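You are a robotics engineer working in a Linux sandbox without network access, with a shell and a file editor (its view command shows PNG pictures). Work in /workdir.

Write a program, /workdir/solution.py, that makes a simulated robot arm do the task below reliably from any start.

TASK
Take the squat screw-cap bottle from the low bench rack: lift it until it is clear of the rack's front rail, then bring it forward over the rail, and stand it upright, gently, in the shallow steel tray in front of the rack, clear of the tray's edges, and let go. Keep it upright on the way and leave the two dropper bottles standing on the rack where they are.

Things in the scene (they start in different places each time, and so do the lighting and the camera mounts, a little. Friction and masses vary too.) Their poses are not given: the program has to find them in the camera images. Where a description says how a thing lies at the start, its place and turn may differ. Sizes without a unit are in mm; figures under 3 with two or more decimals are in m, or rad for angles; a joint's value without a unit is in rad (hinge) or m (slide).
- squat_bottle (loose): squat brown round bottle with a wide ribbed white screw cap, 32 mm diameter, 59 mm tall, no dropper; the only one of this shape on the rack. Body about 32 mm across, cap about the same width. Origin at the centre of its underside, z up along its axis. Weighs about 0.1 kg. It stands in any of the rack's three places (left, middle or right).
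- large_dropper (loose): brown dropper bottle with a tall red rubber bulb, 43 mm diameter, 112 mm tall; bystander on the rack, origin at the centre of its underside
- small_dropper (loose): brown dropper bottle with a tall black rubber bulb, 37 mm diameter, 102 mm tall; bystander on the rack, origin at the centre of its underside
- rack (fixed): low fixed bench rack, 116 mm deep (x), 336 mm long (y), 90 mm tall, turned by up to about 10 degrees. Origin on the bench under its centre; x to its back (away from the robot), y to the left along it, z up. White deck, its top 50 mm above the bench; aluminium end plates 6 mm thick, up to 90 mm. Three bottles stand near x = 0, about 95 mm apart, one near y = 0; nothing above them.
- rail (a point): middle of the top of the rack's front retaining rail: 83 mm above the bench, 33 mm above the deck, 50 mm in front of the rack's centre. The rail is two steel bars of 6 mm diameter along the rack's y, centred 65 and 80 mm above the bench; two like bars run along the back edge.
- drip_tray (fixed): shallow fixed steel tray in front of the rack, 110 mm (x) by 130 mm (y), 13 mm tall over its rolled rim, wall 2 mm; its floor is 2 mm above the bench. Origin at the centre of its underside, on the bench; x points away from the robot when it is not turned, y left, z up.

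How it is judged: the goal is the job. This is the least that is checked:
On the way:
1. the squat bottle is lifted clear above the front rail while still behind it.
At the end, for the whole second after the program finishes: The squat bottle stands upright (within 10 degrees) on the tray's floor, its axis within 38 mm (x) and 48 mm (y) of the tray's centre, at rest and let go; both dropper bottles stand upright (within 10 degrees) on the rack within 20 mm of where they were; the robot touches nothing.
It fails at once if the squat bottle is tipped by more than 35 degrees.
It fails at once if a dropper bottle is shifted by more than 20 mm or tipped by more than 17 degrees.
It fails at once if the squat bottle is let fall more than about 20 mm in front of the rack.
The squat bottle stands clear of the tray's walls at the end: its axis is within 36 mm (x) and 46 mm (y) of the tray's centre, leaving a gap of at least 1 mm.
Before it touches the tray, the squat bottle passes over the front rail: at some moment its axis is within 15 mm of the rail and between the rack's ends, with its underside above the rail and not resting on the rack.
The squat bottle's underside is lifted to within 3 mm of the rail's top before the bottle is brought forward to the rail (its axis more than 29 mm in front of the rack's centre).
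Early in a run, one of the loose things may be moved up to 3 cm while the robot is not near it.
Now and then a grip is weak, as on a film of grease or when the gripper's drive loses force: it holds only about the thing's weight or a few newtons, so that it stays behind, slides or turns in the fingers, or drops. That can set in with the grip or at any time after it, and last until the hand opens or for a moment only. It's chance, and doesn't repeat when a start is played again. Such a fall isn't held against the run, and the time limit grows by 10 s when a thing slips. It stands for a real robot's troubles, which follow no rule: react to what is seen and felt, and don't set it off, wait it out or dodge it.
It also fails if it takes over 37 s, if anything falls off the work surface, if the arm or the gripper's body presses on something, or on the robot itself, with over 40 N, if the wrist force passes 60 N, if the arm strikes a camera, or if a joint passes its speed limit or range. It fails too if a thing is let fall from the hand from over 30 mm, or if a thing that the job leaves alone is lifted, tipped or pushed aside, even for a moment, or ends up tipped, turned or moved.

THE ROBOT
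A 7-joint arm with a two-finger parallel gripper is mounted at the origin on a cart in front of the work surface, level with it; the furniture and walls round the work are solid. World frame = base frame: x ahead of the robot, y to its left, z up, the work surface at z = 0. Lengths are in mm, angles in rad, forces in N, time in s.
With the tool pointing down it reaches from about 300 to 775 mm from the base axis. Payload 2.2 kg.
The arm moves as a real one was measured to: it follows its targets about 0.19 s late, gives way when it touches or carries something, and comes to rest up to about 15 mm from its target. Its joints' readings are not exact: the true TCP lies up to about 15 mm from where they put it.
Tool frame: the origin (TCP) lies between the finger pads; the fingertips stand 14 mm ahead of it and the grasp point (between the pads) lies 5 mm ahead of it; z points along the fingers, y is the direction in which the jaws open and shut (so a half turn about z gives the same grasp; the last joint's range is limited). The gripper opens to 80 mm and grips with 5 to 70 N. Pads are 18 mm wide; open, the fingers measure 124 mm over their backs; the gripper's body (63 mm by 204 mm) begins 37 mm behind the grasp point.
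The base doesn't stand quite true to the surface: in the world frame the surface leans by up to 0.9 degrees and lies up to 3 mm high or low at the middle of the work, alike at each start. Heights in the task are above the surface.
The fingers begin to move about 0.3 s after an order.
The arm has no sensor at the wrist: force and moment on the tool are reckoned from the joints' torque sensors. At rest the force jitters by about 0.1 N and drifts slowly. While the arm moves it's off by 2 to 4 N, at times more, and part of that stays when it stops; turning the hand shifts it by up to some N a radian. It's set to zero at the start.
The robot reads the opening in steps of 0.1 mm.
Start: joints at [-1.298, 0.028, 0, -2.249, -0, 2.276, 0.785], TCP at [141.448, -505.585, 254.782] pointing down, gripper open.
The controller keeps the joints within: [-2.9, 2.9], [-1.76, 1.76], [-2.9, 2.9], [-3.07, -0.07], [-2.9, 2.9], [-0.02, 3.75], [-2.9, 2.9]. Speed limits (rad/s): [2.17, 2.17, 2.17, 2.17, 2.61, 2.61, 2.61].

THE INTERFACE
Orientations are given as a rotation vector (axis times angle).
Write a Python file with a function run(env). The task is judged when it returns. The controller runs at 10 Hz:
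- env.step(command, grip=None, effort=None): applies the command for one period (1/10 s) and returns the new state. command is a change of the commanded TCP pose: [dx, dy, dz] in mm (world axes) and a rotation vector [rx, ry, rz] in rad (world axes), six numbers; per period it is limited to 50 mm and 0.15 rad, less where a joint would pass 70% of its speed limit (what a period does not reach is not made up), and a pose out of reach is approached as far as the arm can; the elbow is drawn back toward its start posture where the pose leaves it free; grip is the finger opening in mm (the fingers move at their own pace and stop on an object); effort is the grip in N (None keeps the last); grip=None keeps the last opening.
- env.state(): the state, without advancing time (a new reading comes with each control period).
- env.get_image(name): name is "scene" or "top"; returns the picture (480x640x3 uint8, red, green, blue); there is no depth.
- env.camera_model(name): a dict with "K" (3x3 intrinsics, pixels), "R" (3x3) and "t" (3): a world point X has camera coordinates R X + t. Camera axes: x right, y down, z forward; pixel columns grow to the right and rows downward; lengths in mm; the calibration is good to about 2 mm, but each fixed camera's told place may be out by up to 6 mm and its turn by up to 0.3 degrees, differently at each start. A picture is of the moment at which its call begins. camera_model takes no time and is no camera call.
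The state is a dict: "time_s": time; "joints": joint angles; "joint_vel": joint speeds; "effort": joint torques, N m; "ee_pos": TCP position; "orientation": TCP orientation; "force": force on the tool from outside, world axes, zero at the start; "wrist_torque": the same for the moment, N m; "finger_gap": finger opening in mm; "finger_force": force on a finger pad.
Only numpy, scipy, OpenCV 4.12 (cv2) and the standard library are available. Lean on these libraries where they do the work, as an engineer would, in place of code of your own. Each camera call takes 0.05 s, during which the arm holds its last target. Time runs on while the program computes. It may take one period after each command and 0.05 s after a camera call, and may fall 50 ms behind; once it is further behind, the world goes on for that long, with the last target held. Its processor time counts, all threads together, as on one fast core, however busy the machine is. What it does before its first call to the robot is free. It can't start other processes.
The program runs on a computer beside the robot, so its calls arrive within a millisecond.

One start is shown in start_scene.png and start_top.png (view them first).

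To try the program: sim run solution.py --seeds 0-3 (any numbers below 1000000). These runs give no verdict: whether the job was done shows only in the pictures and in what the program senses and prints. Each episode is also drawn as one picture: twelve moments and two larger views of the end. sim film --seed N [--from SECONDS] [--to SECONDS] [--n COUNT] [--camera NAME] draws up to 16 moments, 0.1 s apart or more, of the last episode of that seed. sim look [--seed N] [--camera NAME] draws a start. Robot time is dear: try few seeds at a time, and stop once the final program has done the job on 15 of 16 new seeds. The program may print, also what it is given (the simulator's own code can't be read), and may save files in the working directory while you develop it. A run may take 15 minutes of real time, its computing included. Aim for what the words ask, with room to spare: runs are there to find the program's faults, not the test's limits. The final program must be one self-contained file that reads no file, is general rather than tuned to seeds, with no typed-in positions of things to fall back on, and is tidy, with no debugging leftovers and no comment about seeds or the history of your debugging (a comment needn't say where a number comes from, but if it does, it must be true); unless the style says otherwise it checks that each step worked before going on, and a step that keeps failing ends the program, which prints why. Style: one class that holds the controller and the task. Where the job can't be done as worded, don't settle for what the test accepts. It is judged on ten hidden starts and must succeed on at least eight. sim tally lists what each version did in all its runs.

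View /workdir/start_scene.png

View /workdir/start_top.png

```bash
cd /workdir; ls -la; sim --help; nproc; python3 -c "import cv2,scipy;print(cv2.__version__,scipy.__version__)"
```

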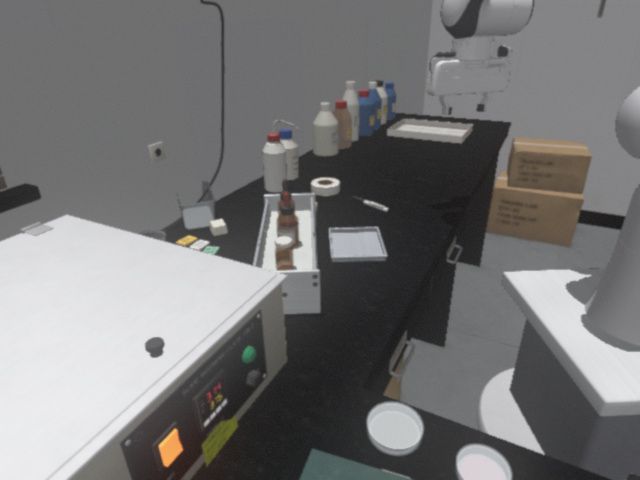

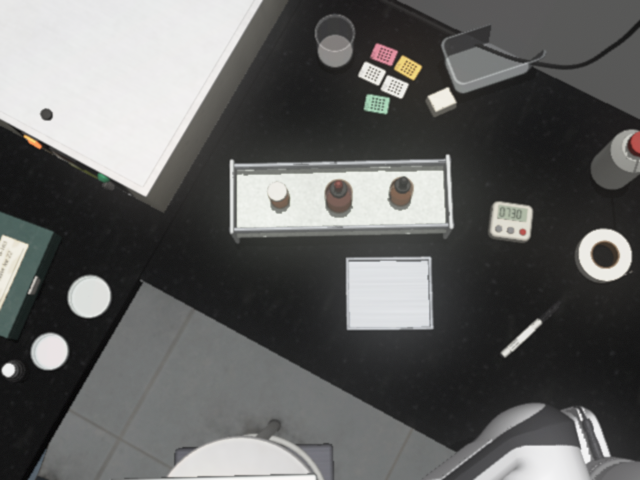

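```text
total 736
drwxr-xr-x  3 agent agent   4096 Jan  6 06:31 .
drwxr-xr-x 23 root  root    4096 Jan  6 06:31 ..
drwxr-xr-x  2 agent agent   4096 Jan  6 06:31 pics
-rw-r--r--  1 agent agent 399837 Jan  1  1970 start_scene.png
-rw-r--r--  1 agent agent 337063 Jan  1  1970 start_top.png
usage: sim [-h] {run,look,film,tally} ...

positional arguments:
  {run,look,film,tally}

options:
  -h, --help            show this help message and exit
4
4.12.0 1.16.1
```

```bash
cd /workdir; sim run --help; sim look --help; mkdir -p d; cat > grab.py <<'E'
import numpy as np, pickle, time, cv2
def run(env):
    d={n:(env.get_image(n),env.camera_model(n)) for n in ('top','scene')}
    d['s']=env.state()
    pickle.dump(d,open('/workdir/d/%d.pkl'%(time.time()*1000),'wb'))
    np.set_printoptions(precision=3,suppress=True)
    for n in ('top','scene'):
        c=d[n][1]; print(n,c['K'],c['R'],-np.array(c['R']).T@c['t'])
    print(d['s'])
E
sim run grab.py --seeds 0-1; ls d pics
```

```text
usage: sim run [-h] [--seeds SEEDS] [--film] program

positional arguments:
  program

options:
  -h, --help     show this help message and exit
  --seeds SEEDS
  --film
usage: sim look [-h] [--seed SEED] [--camera CAMERA]

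options:
  -h, --help       show this help message and exit
  --seed SEED
  --camera CAMERA
seed 0: ran (1.4 s)
  peaks (forces smoothed over 0.04 s; joint_speed as a share of its limit): {'wrist_N': 0.06, 'joint_speed': 0.0}
  printed:
    top [[886.371   0.    324.738]
     [  0.    886.371 232.346]
     [  0.      0.      1.   ]] [[-0.005 -1.    -0.008]
     [-0.979  0.006 -0.205]
     [ 0.205  0.007 -0.979]] [ 250.861 -198.266 1366.932]
    scene [[436.267   0.    320.781]
     [  0.    436.267 229.391]
     [  0.      0.      1.   ]] [[-0.997  0.079 -0.02 ]
     [ 0.051  0.418 -0.907]
     [-0.064 -0.905 -0.421]] [541.563 548.608 433.949]
    {'time_s': 0.1, 'joints': array([-1.298,  0.028,  0.   , -2.251,  0.   ,  2.276,  0.785]), 'joint_vel': array([ 0.   ,  0.   ,  0.   ,  0.001,  0.001,  0.   , -0.   ]), 'effort': array([ -0.14 , -29.143,  -0.046,  21.213,   0.448,   2.341,   0.032]), 'ee_pos': array([ 141.199, -504.689,  253.683]), 'orientation': array([-2.502,  1.898,  0.003]), 'force': array([ 0.029, -0.119,  0.026]), 'wrist_torque': array([-0.003, -0.012, -0.007]), 'finger_force': 0.0, 'finger_gap': 80.496}
seed 1: ran (1.4 s)
  peaks (forces smoothed over 0.04 s; joint_speed as a share of its limit): {'wrist_N': 0.06, 'joint_speed': 0.0}
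  printed:
    top [[886.371   0.    324.738]
     [  0.    886.371 232.346]
     [  0.      0.      1.   ]] [[-0.019 -1.    -0.006]
     [-0.983  0.02  -0.18 ]
     [ 0.181  0.003 -0.984]] [ 250.639 -208.914 1362.348]
    scene [[436.267   0.    320.781]
     [  0.    436.267 229.391]
     [  0.      0.      1.   ]] [[-0.999  0.034 -0.003]
     [ 0.018  0.437 -0.899]
     [-0.03  -0.899 -0.437]] [557.733 566.966 436.798]
    {'time_s': 0.1, 'joints': array([-1.298,  0.028,  0.   , -2.251, -0.   ,  2.276,  0.785]), 'joint_vel': array([ 0.001,  0.001,  0.   ,  0.001,  0.001,  0.   , -0.   ]), 'effort': array([ -0.052, -29.215,  -0.01 ,  21.271,   0.547,   2.349,   0.089]), 'ee_pos': array([ 141.197, -504.691,  253.685]), 'orientation': array([-2.502,  1.898,  0.003]), 'force': array([ 0.228, -0.035,  0.022]), 'wrist_torque': array([-0.002, -0.002, -0.005]), 'finger_force': 0.0, 'finger_gap': 80.496}
2 run
d:
1799217087013.pkl
1799217087141.pkl

pics:
```

```bash
cd /workdir; sim run grab.py --seeds 2-11 | grep -c ran; cat > m.py <<'E'
import pickle,glob,cv2,numpy as np
D=[pickle.load(open(f,'rb')) for f in sorted(glob.glob('d/*.pkl'))]
t=[cv2.resize(d['top'][0][100:400,170:530,::-1],None,fx=1.4,fy=1.4,interpolation=cv2.INTER_CUBIC) for d in D]
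cv2.imwrite('a.png',np.vstack([np.hstack(t[i:i+4]) for i in (0,4,8)]))
t=[cv2.resize(d['scene'][0][150:350,200:440,::-1],None,fx=2.1,fy=2.1,interpolation=cv2.INTER_CUBIC) for d in D]
cv2.imwrite('b.png',np.vstack([np.hstack(t[i:i+4]) for i in (0,4,8)]))
E
python3 m.py
```

View /workdir/a.png

View /workdir/b.png

```text
10
```

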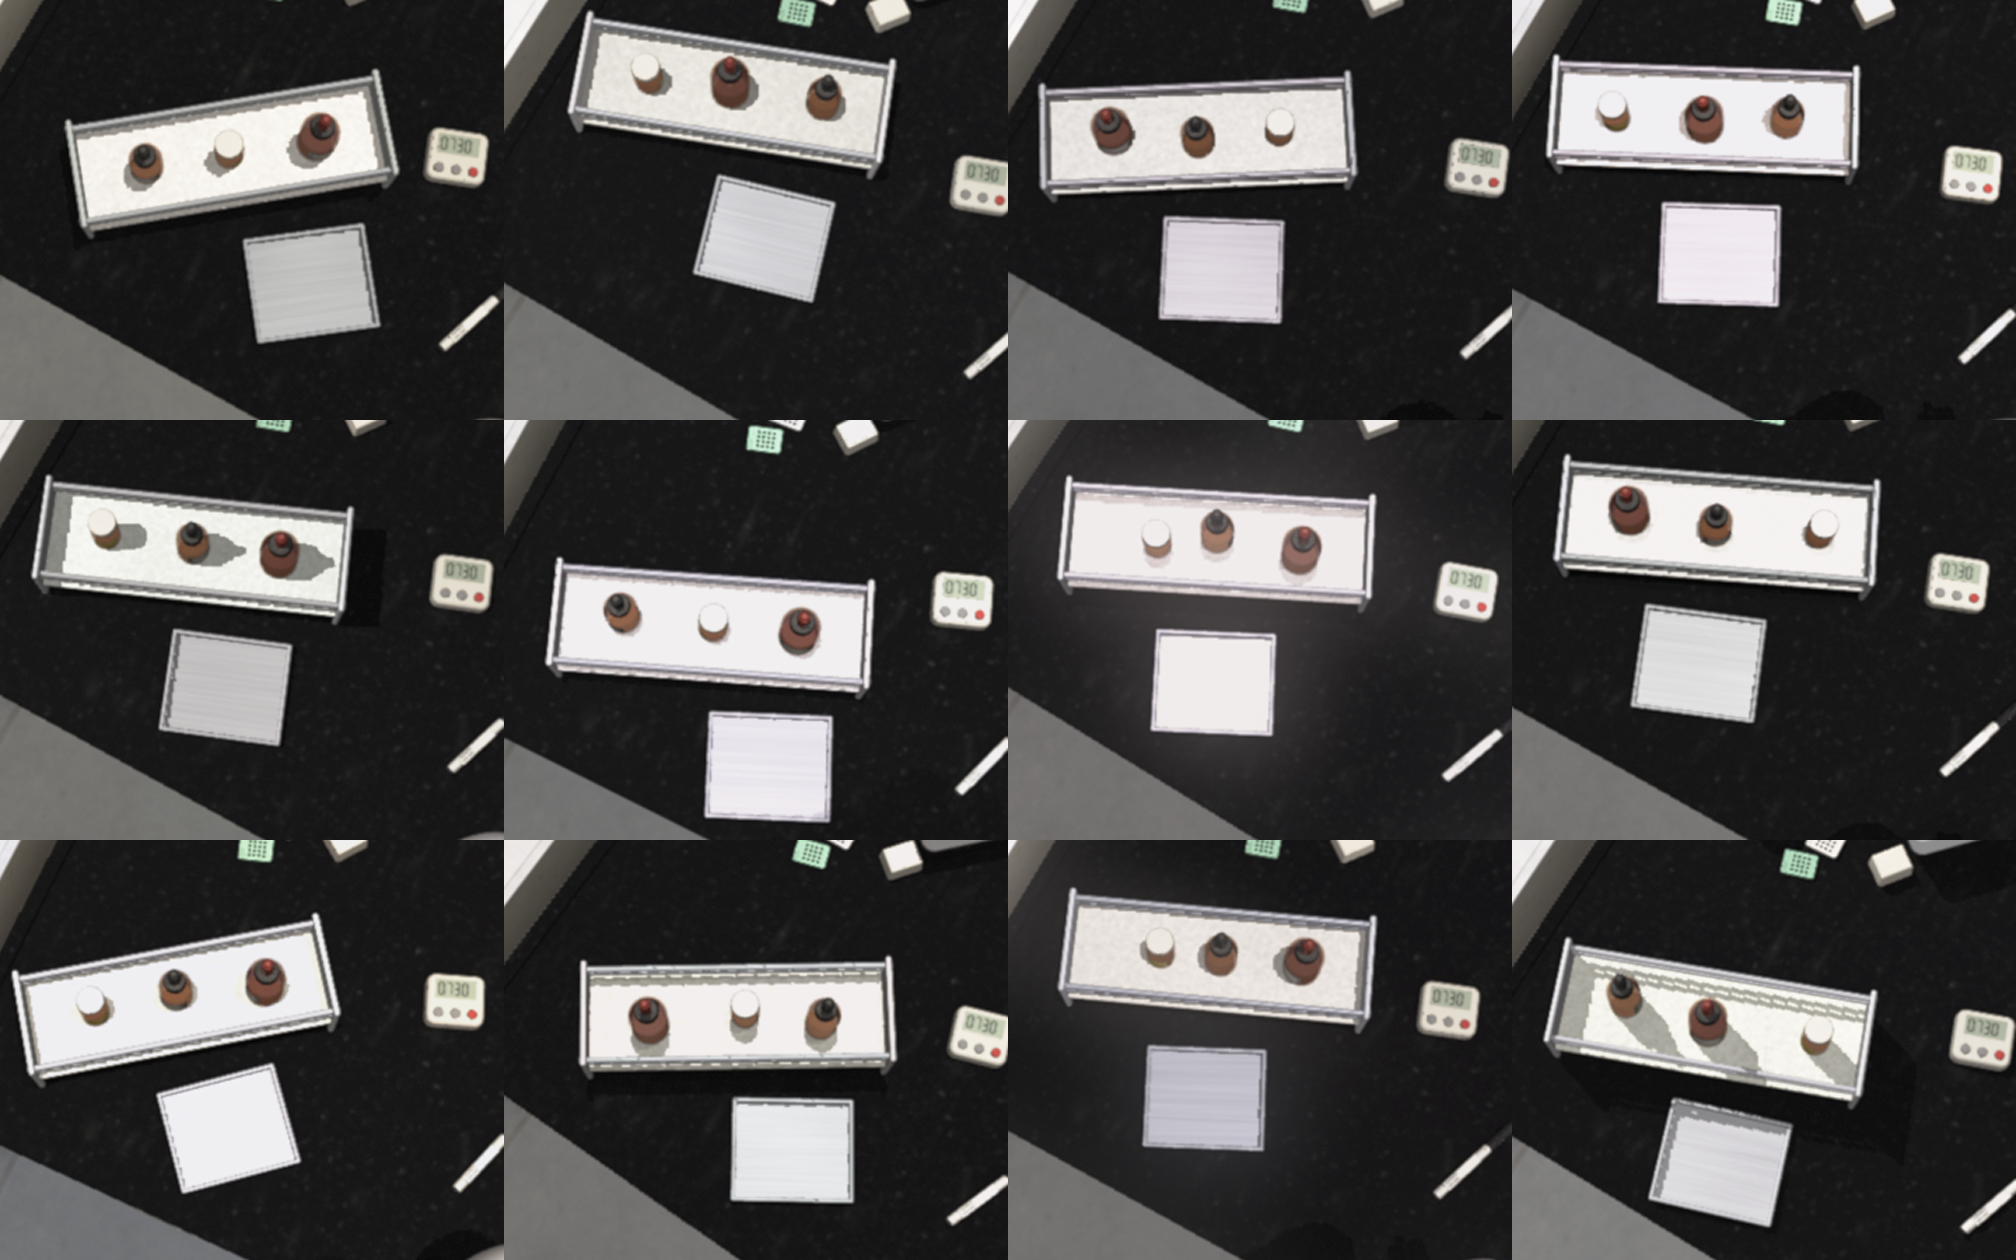

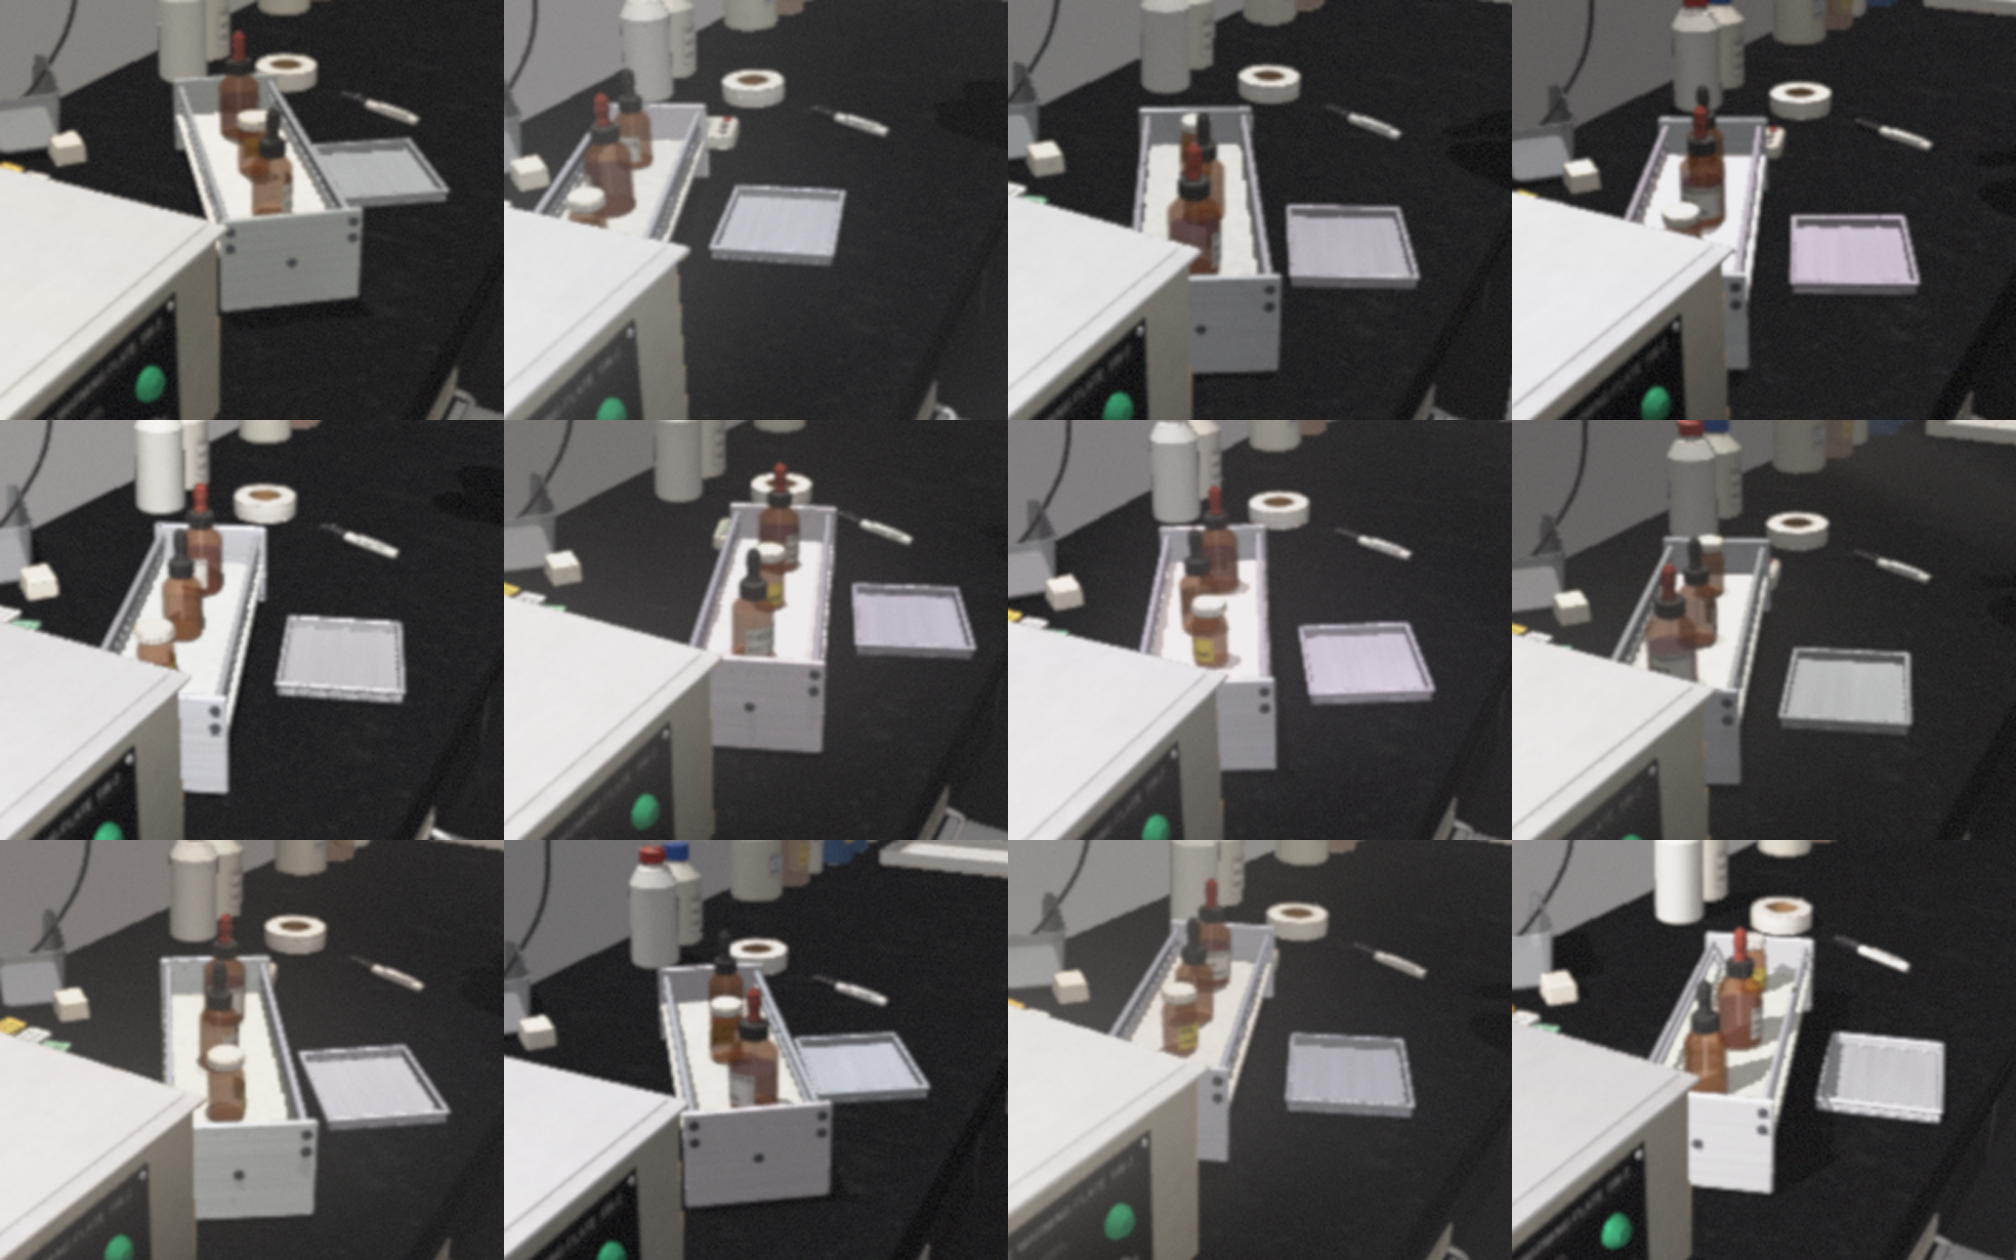

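```bash
cd /workdir; cat > m.py <<'E'
import pickle,glob,cv2,numpy as np
D=[pickle.load(open(f,'rb')) for f in sorted(glob.glob('d/*.pkl'))]
P=[(228,150),(646-504,75),(1280-1008,128),(1612-1512,108),(103,527-420),(713-504,620-420),(1157-1008,537-420),(1822-1512,527-420),(92,1003-840),(745-504,1008-840),(1160-1008,945-840),(1818-1512,1035-840)]
t=[]
for d,p in zip(D,P):
    u,v=int(p[0]/1.4+170),int(p[1]/1.4+100)
    t.append(cv2.resize(d['top'][0][v-22:v+28,u-25:u+25,::-1],None,fx=6,fy=6,interpolation=cv2.INTER_NEAREST))
s=[]
for i,p in ((6,(1208-1008,630-420)),(8,(226,1080-840)),(10,(1180-1008,1015-840)),(9,(727-504,1020-840)),(5,(768-504,570-420)),(4,(155,645-420))):
    u,v=int(p[0]/2.1+200),int(p[1]/2.1+150)
    s.append(cv2.resize(D[i]['scene'][0][v-25:v+25,u-25:u+25,::-1],None,fx=6,fy=6,interpolation=cv2.INTER_CUBIC))
cv2.imwrite('a.png',np.vstack([np.hstack(t[:6]),np.hstack(t[6:]),np.hstack(s)]))
E
python3 m.py
```

View /workdir/a.png

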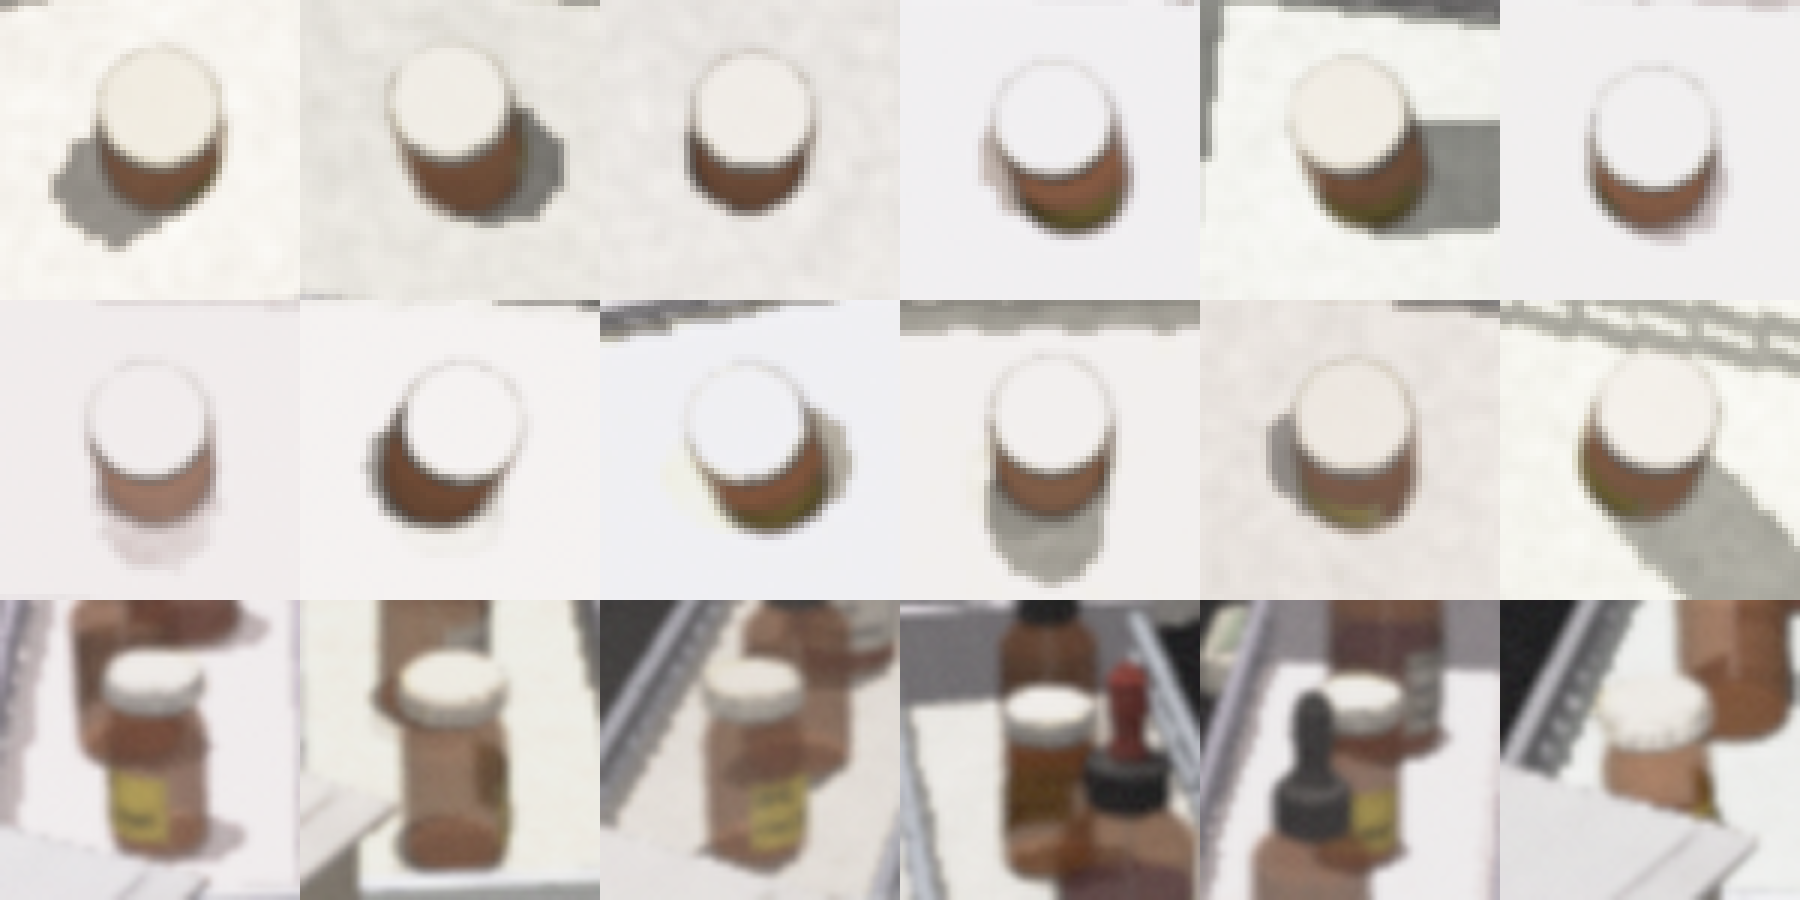

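```bash
cd /workdir; cat > p.py <<'E'
import pickle,glob,cv2,numpy as np,time
from scipy import ndimage
D=[pickle.load(open(f,'rb')) for f in sorted(glob.glob('d/*.pkl'))]
def proj(c,P):
    q=(np.asarray(P,float)@np.array(c['R']).T+c['t'])@np.array(c['K']).T
    return q[...,:2]/q[...,2:]
def back(c,uv,z):
    R=np.array(c['R']);o=-R.T@c['t']
    d=np.c_[np.reshape(uv,(-1,2)),np.ones(len(np.reshape(uv,(-1,2))))]@np.linalg.inv(c['K']).T@R
    return (o+d*((z-o[2])/d[:,2:]))[:,:2]
for d in D:
    im,c=d['top']
    g=cv2.cvtColor(im,cv2.COLOR_RGB2GRAY)
    m=(g>100).astype(np.uint8)
    m=cv2.morphologyEx(m,cv2.MORPH_CLOSE,np.ones((3,3)))
    for k in cv2.findContours(m,cv2.RETR_EXTERNAL,cv2.CHAIN_APPROX_NONE)[0]:
        if not 3000<cv2.contourArea(k)<16000: continue
        z=13 if cv2.contourArea(k)<8000 else 83
        p=back(c,k,z).astype(np.float32)
        r=cv2.minAreaRect(p)
        print(z,np.round(r[0]),np.round(r[1]),round(r[2],1),round(cv2.contourArea(p)/r[1][0]/r[1][1],2),end=' | ')
    print()
E
python3 p.py
```

```text
13 [ 178. -527.] [270. 110.] 88.9 0.42 | 13 [ 389. -306.] [115. 134.] 6.7 0.98 | 13 [ 744. -655.] [157. 202.] 21.1 0.37 | 13 [ 831. -541.] [352.  87.] 88.7 0.58 | 
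13 [ 475. -236.] [136. 115.] 76.0 0.98 | 83 [ 807. -491.] [377. 163.] 89.5 0.57 | 
13 [ 187. -510.] [208. 104.] 89.4 0.39 | 13 [ 420. -196.] [136. 115.] 87.1 0.97 | 13 [ 753. -660.] [141. 182.] 20.7 0.38 | 83 [ 818. -518.] [358. 100.] 88.9 0.62 | 
13 [ 154. -501.] [103. 220.] 27.2 0.44 | 13 [ 448. -190.] [135. 115.] 86.0 0.98 | 
13 [ 188. -476.] [199. 113.] 88.4 0.43 | 13 [ 425. -207.] [136. 116.] 80.5 0.97 | 13 [ 792. -630.] [188. 187.] 84.3 0.37 | 83 [ 797. -516.] [372. 144.] 87.8 0.51 | 
13 [ 356. -249.] [135. 115.] 83.4 0.98 | 
13 [ 192. -533.] [103. 309.] 1.4 0.4 | 13 [ 423. -199.] [136. 116.] 88.9 0.97 | 13 [ 754. -660.] [156. 193.] 21.8 0.37 | 83 [ 822. -516.] [111. 366.] 1.1 0.61 | 
13 [ 152. -526.] [108. 192.] 31.0 0.34 | 13 [ 448. -191.] [135. 115.] 81.6 0.98 | 
13 [ 186. -501.] [220. 129.] 84.5 0.45 | 13 [ 411. -213.] [116. 136.] 9.2 0.98 | 
13 [ 393. -273.] [115. 135.] 3.1 0.98 | 
13 [ 186. -536.] [299. 111.] 88.3 0.42 | 13 [ 437. -197.] [135. 115.] 86.3 0.97 | 13 [ 794. -642.] [214. 233.] 84.3 0.36 | 83 [ 819. -512.] [399. 108.] 88.3 0.6 | 
13 [ 383. -191.] [136. 115.] 78.1 0.97 | 13 [ 743. -642.] [137. 177.] 18.5 0.37 |
```

```bash
cd /workdir; sed -i 's/<16000/<26000/; s/        print(z,/        if cv2.contourArea(p)\/r[1][0]\/r[1][1]>.7: print(z,/' p.py; python3 p.py
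```

```text
13 [ 389. -306.] [115. 134.] 6.7 0.98 | 83 [ 524. -222.] [122. 338.] 8.5 0.92 | 
13 [ 475. -236.] [136. 115.] 76.0 0.98 | 83 [ 620. -200.] [340. 133.] 80.2 0.88 | 
13 [ 420. -196.] [136. 115.] 87.1 0.97 | 83 [ 560. -171.] [123. 339.] 1.8 0.93 | 
13 [ 448. -190.] [135. 115.] 86.0 0.98 | 83 [ 590. -179.] [339. 124.] 85.4 0.93 | 
13 [ 425. -207.] [136. 116.] 80.5 0.97 | 83 [ 569. -176.] [341. 128.] 81.7 0.9 | 
13 [ 356. -249.] [135. 115.] 83.4 0.98 | 83 [ 503. -198.] [339. 121.] 81.5 0.93 | 
13 [ 423. -199.] [136. 116.] 88.9 0.97 | 83 [ 569. -200.] [341. 125.] 87.7 0.92 | 
13 [ 448. -191.] [135. 115.] 81.6 0.98 | 83 [ 587. -212.] [341. 125.] 84.6 0.92 | 
13 [ 411. -213.] [116. 136.] 9.2 0.98 | 83 [ 549. -170.] [124. 340.] 5.4 0.93 | 
13 [ 393. -273.] [115. 135.] 3.1 0.98 | 83 [ 527. -201.] [122. 340.] 5.1 0.93 | 
13 [ 437. -197.] [135. 115.] 86.3 0.97 | 83 [ 578. -215.] [339. 131.] 83.0 0.88 | 
13 [ 383. -191.] [136. 115.] 78.1 0.97 | 83 [ 525. -178.] [339. 122.] 80.8 0.93 |
```

```bash
cd /workdir; mkdir -p e; cat > ex.py <<'E'
import numpy as np, pickle, time, cv2
from scipy.spatial.transform import Rotation as Ro
np.set_printoptions(precision=2,suppress=True,linewidth=200)
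def down(yaw): return Ro.from_euler('z',yaw)*Ro.from_euler('x',np.pi)
def run(env):
    s=env.state(); cp=np.array(s['ee_pos']); cr=Ro.from_rotvec(s['orientation']); L=[]
    def go(p,yaw,T,grip=None,hold=12):
        nonlocal cp,cr
        p0=cp.copy(); r0=cr; dr=(down(yaw)*r0.inv()).as_rotvec(); n=int(T*10)
        for i in range(1,n+hold+1):
            u=min(1,i/n); u=u*u*(3-2*u)
            q=p0+u*(np.array(p)-p0); r=Ro.from_rotvec(dr*u)*r0
            s=env.step(np.r_[q-cp,(r*cr.inv()).as_rotvec()],grip=grip); cp=q; cr=r
            if i>=n and (i-n)%2==0: print(round(s['time_s'],1),s['ee_pos']-p,np.degrees((Ro.from_rotvec(s['orientation'])*cr.inv()).as_rotvec()),s['force'],s['finger_gap'])
        d={k:(env.get_image(k),env.camera_model(k)) for k in ('top','scene')}; d['s']=env.state(); L.append(d); print(d['s']['joints'])
    go([420,-280,220],0,2.5)
    go([560,-280,220],0,1.5)
    go([560,-280,220],-np.pi/2,2)
    go([560,-280,180],-np.pi/2,1,grip=60)
    go([560,-90,190],-np.pi/2,1.5)
    go([560,-90,190],0,2)
    go([420,-190,100],0,2,grip=0)
    go([420,-190,150],-np.pi/2,2,grip=60)
    pickle.dump(L,open('/workdir/e/%d.pkl'%(time.time()*1000),'wb'))
E
sim run ex.py --seeds 2; cat > m.py <<'E'
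import pickle,glob,cv2,numpy as np
L=pickle.load(open(sorted(glob.glob('e/*.pkl'))[-1],'rb'))
def proj(c,P):
    q=(np.asarray(P,float)@np.array(c['R']).T+c['t'])@np.array(c['K']).T
    return q[...,:2]/q[...,2:]
for n,f in (('top','a.png'),('scene','b.png')):
    t=[]
    for d in L:
        im=d[n][0][:,:,::-1].copy(); u,v=proj(d[n][1],d['s']['ee_pos']).astype(int)
        cv2.circle(im,(u,v),1,(0,0,255),-1)
        h=125 if n=='top' else 90
        t.append(cv2.resize(cv2.getRectSubPix(im,(2*h,2*h),(float(u),float(v))),(500,500),interpolation=cv2.INTER_CUBIC))
    cv2.imwrite(f,np.vstack([np.hstack(t[:4]),np.hstack(t[4:])]))
E
python3 m.py
```

View /workdir/a.png

View /workdir/b.png

```text
seed 2: ran (26.2 s)
  peaks (forces smoothed over 0.04 s; joint_speed as a share of its limit): {'wrist_N': 0.64, 'joint_speed': 0.45}
  printed:
    2.5 [-11.46   0.52   1.2 ] [ 0.46  0.54 -2.56] [-0.13  1.37 -1.52] 80.496
    2.7 [-5.59  4.82  0.21] [ 0.58  0.51 -1.18] [-0.13  0.99  0.29] 80.496
    2.9 [-5.36  4.32  0.12] [ 0.59  0.5  -0.96] [-0.06  1.25 -0.27] 80.496
    3.1 [-5.68  3.73  0.17] [ 0.57  0.5  -0.93] [ 0.08  1.18 -0.55] 80.496
    3.3 [-5.6   3.85  0.15] [ 0.56  0.51 -0.91] [ 0.41  1.07 -0.28] 80.496
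    3.5 [-5.57  3.89  0.13] [ 0.55  0.52 -0.9 ] [ 0.52  0.95 -0.14] 80.496
    3.7 [-5.6   3.84  0.12] [ 0.55  0.52 -0.89] [0.37 0.99 0.04] 80.496
    [-0.76  0.02  0.17 -2.36 -0.    2.37  0.21]
    5.3 [-11.7    4.1   -0.66] [ 0.46 -1.3   0.4 ] [-0.71  1.91  0.14] 80.496
    5.5 [-3.86  2.83 -1.96] [ 0.49 -1.2   0.41] [-1.43  1.71  0.64] 80.496
    5.7 [-3.03  1.47 -2.11] [ 0.38 -1.1   0.35] [-1.36  1.84  1.19] 80.496
    5.9 [-3.04  0.96 -1.9 ] [ 0.24 -1.03  0.34] [-1.56  2.01  1.2 ] 80.496
    6.1 [-3.07  0.83 -1.99] [ 0.12 -0.96  0.35] [-1.25  2.13  1.17] 80.496
    6.3 [-3.13  0.62 -2.05] [ 0.01 -0.9   0.36] [-0.73  1.66  0.89] 80.496
    6.5 [-3.2   0.4  -2.09] [-0.1  -0.85  0.36] [-1.27  1.52  0.64] 80.496
    [-0.55  0.34  0.09 -1.92 -0.03  2.27  0.33]
    8.6 [-4.72 -0.45 -2.15] [-0.79 -0.13  3.99] [ 0.33 -1.63 -0.76] 80.496
    8.8 [-4.76 -0.41 -2.17] [-0.78 -0.14  1.42] [ 0.42 -2.17 -0.78] 80.496
    9.0 [-4.76 -0.41 -2.17] [-0.78 -0.14  0.89] [ 0.85 -1.76 -0.68] 80.496
    9.2 [-4.76 -0.41 -2.17] [-0.78 -0.14  0.75] [ 0.48 -1.83 -0.66] 80.496
    9.4 [-4.76 -0.4  -2.17] [-0.78 -0.14  0.69] [ 0.56 -1.89 -0.68] 80.496
    9.6 [-4.47  0.17 -2.19] [-0.76 -0.15  0.67] [ 0.2  -2.13 -0.49] 80.496
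    9.8 [-4.09  0.97 -2.28] [-0.69 -0.18  0.65] [ 0.3  -1.93 -0.06] 80.496
    [-0.38  0.34 -0.09 -1.92  0.03  2.27  1.86]
    10.9 [-5.62  1.97  3.78] [0.33 1.22 0.51] [ 0.49 -1.94 -0.43] 60.048
    11.1 [-5.31  1.93 -0.68] [0.39 1.24 0.48] [ 0.56 -2.13 -0.45] 60.048
    11.3 [-5.13  2.01 -0.77] [0.45 1.18 0.45] [ 0.41 -2.07  0.07] 60.048
    11.5 [-5.05  2.12 -0.81] [0.51 1.14 0.42] [ 0.21 -2.64  0.14] 60.048
    11.7 [-5.    2.23 -0.84] [0.57 1.11 0.39] [ 0.3  -2.42 -0.06] 60.048
    11.9 [-4.94  2.32 -0.87] [0.62 1.08 0.37] [ 0.49 -2.44  0.25] 60.048
    12.1 [-4.89  2.42 -0.89] [0.67 1.06 0.34] [ 0.78 -2.45  0.15] 60.048
    [-0.42  0.41 -0.05 -1.92  0.03  2.31  1.87]
    13.7 [ 2.86 -8.63 -5.84] [0.86 1.45 0.33] [ 1.07 -0.7  -0.94] 60.048
    13.9 [ 1.81 -0.81 -5.18] [0.81 1.45 0.3 ] [ 1.48 -0.99 -1.09] 60.048
    14.1 [ 1.47 -0.69 -5.26] [0.81 1.45 0.28] [ 1.4  -1.23 -1.17] 60.048
    14.3 [ 1.44 -0.69 -5.31] [0.81 1.44 0.28] [ 1.48 -1.32 -1.16] 60.048
    14.5 [ 1.44 -0.69 -5.31] [0.81 1.44 0.28] [ 1.28 -1.39 -1.24] 60.048
    14.7 [ 1.43 -0.73 -5.32] [0.81 1.44 0.28] [ 1.42 -1.21 -1.25] 60.048
    14.9 [ 1.38 -1.04 -5.32] [0.79 1.45 0.25] [ 1.25 -1.07 -1.19] 60.048
    [-0.21  0.27  0.05 -2.12 -0.01  2.36  2.19]
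    17.0 [ 2.34  0.07 -4.58] [ 0.51  1.13 -4.16] [-0.13  0.45 -1.17] 60.048
    17.2 [ 2.39  0.06 -4.57] [ 0.54  1.1  -1.57] [-0.54  1.15 -1.21] 60.048
    17.4 [ 2.4   0.07 -4.58] [ 0.54  1.1  -1.04] [-0.87  1.21 -1.29] 60.048
    17.6 [ 2.39  0.07 -4.59] [ 0.54  1.09 -0.9 ] [-0.48  1.04 -1.3 ] 60.048
    17.8 [ 2.31 -0.35 -4.63] [ 0.53  1.1  -0.85] [-0.71  1.1  -1.09] 60.048
    18.0 [ 2.2  -1.09 -4.73] [ 0.44  1.11 -0.82] [-0.49  1.22 -1.15] 60.048
    18.2 [ 2.2  -1.13 -4.84] [ 0.33  1.13 -0.76] [-0.64  1.39 -0.66] 60.048
    [-0.27  0.27  0.11 -2.12 -0.04  2.37  0.66]
    20.3 [ 5.63  2.41 -1.88] [-0.    1.29 -0.31] [-1.09  1.35 -0.92] 0.432
    20.5 [ 1.81  0.37 -3.82] [ 0.01  1.26 -0.28] [-0.18  1.37 -0.9 ] 0.432
    20.7 [ 1.79  0.34 -3.87] [ 0.    1.23 -0.27] [-0.08  1.44 -0.92] 0.432
    20.9 [ 1.81  0.33 -3.86] [-0.    1.23 -0.27] [-0.27  1.03 -0.74] 0.432
    21.1 [ 1.81  0.34 -3.86] [-0.    1.22 -0.27] [ 0.1   1.51 -1.01] 0.432
    21.3 [ 1.81  0.34 -3.86] [-0.    1.22 -0.27] [-0.27  1.52 -1.01] 0.432
    21.5 [ 1.81  0.33 -3.86] [-0.    1.22 -0.27] [-0.02  1.51 -0.96] 0.432
    [-0.4   0.22 -0.02 -2.51 -0.01  2.71  0.38]
    23.6 [ 3.7  -3.99 -7.93] [-0.45  0.05  3.8 ] [-0.8  -1.16  0.14] 60.048
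    23.8 [ 3.56 -3.84 -6.5 ] [-0.42  0.03  1.22] [-0.9  -1.51  0.41] 60.048
    24.0 [ 3.35 -3.74 -6.59] [-0.41  0.05  0.72] [-0.65 -1.09  0.72] 60.048
    24.2 [ 3.28 -3.71 -6.65] [-0.4   0.06  0.62] [-0.64 -1.17  1.06] 60.048
    24.4 [ 3.34 -3.59 -6.64] [-0.4   0.06  0.6 ] [-0.48 -1.4   0.74] 60.048
    24.6 [ 3.62 -2.94 -6.67] [-0.38  0.05  0.61] [-0.36 -1.28  1.14] 60.048
    24.8 [ 3.65 -2.84 -6.7 ] [-0.35  0.04  0.59] [-0.29 -1.4   1.03] 60.048
    [-0.33  0.1  -0.1  -2.52  0.01  2.62  1.92]
seed 2 drawn, picture: /workdir/pics/film_13_2.png
1 run
```

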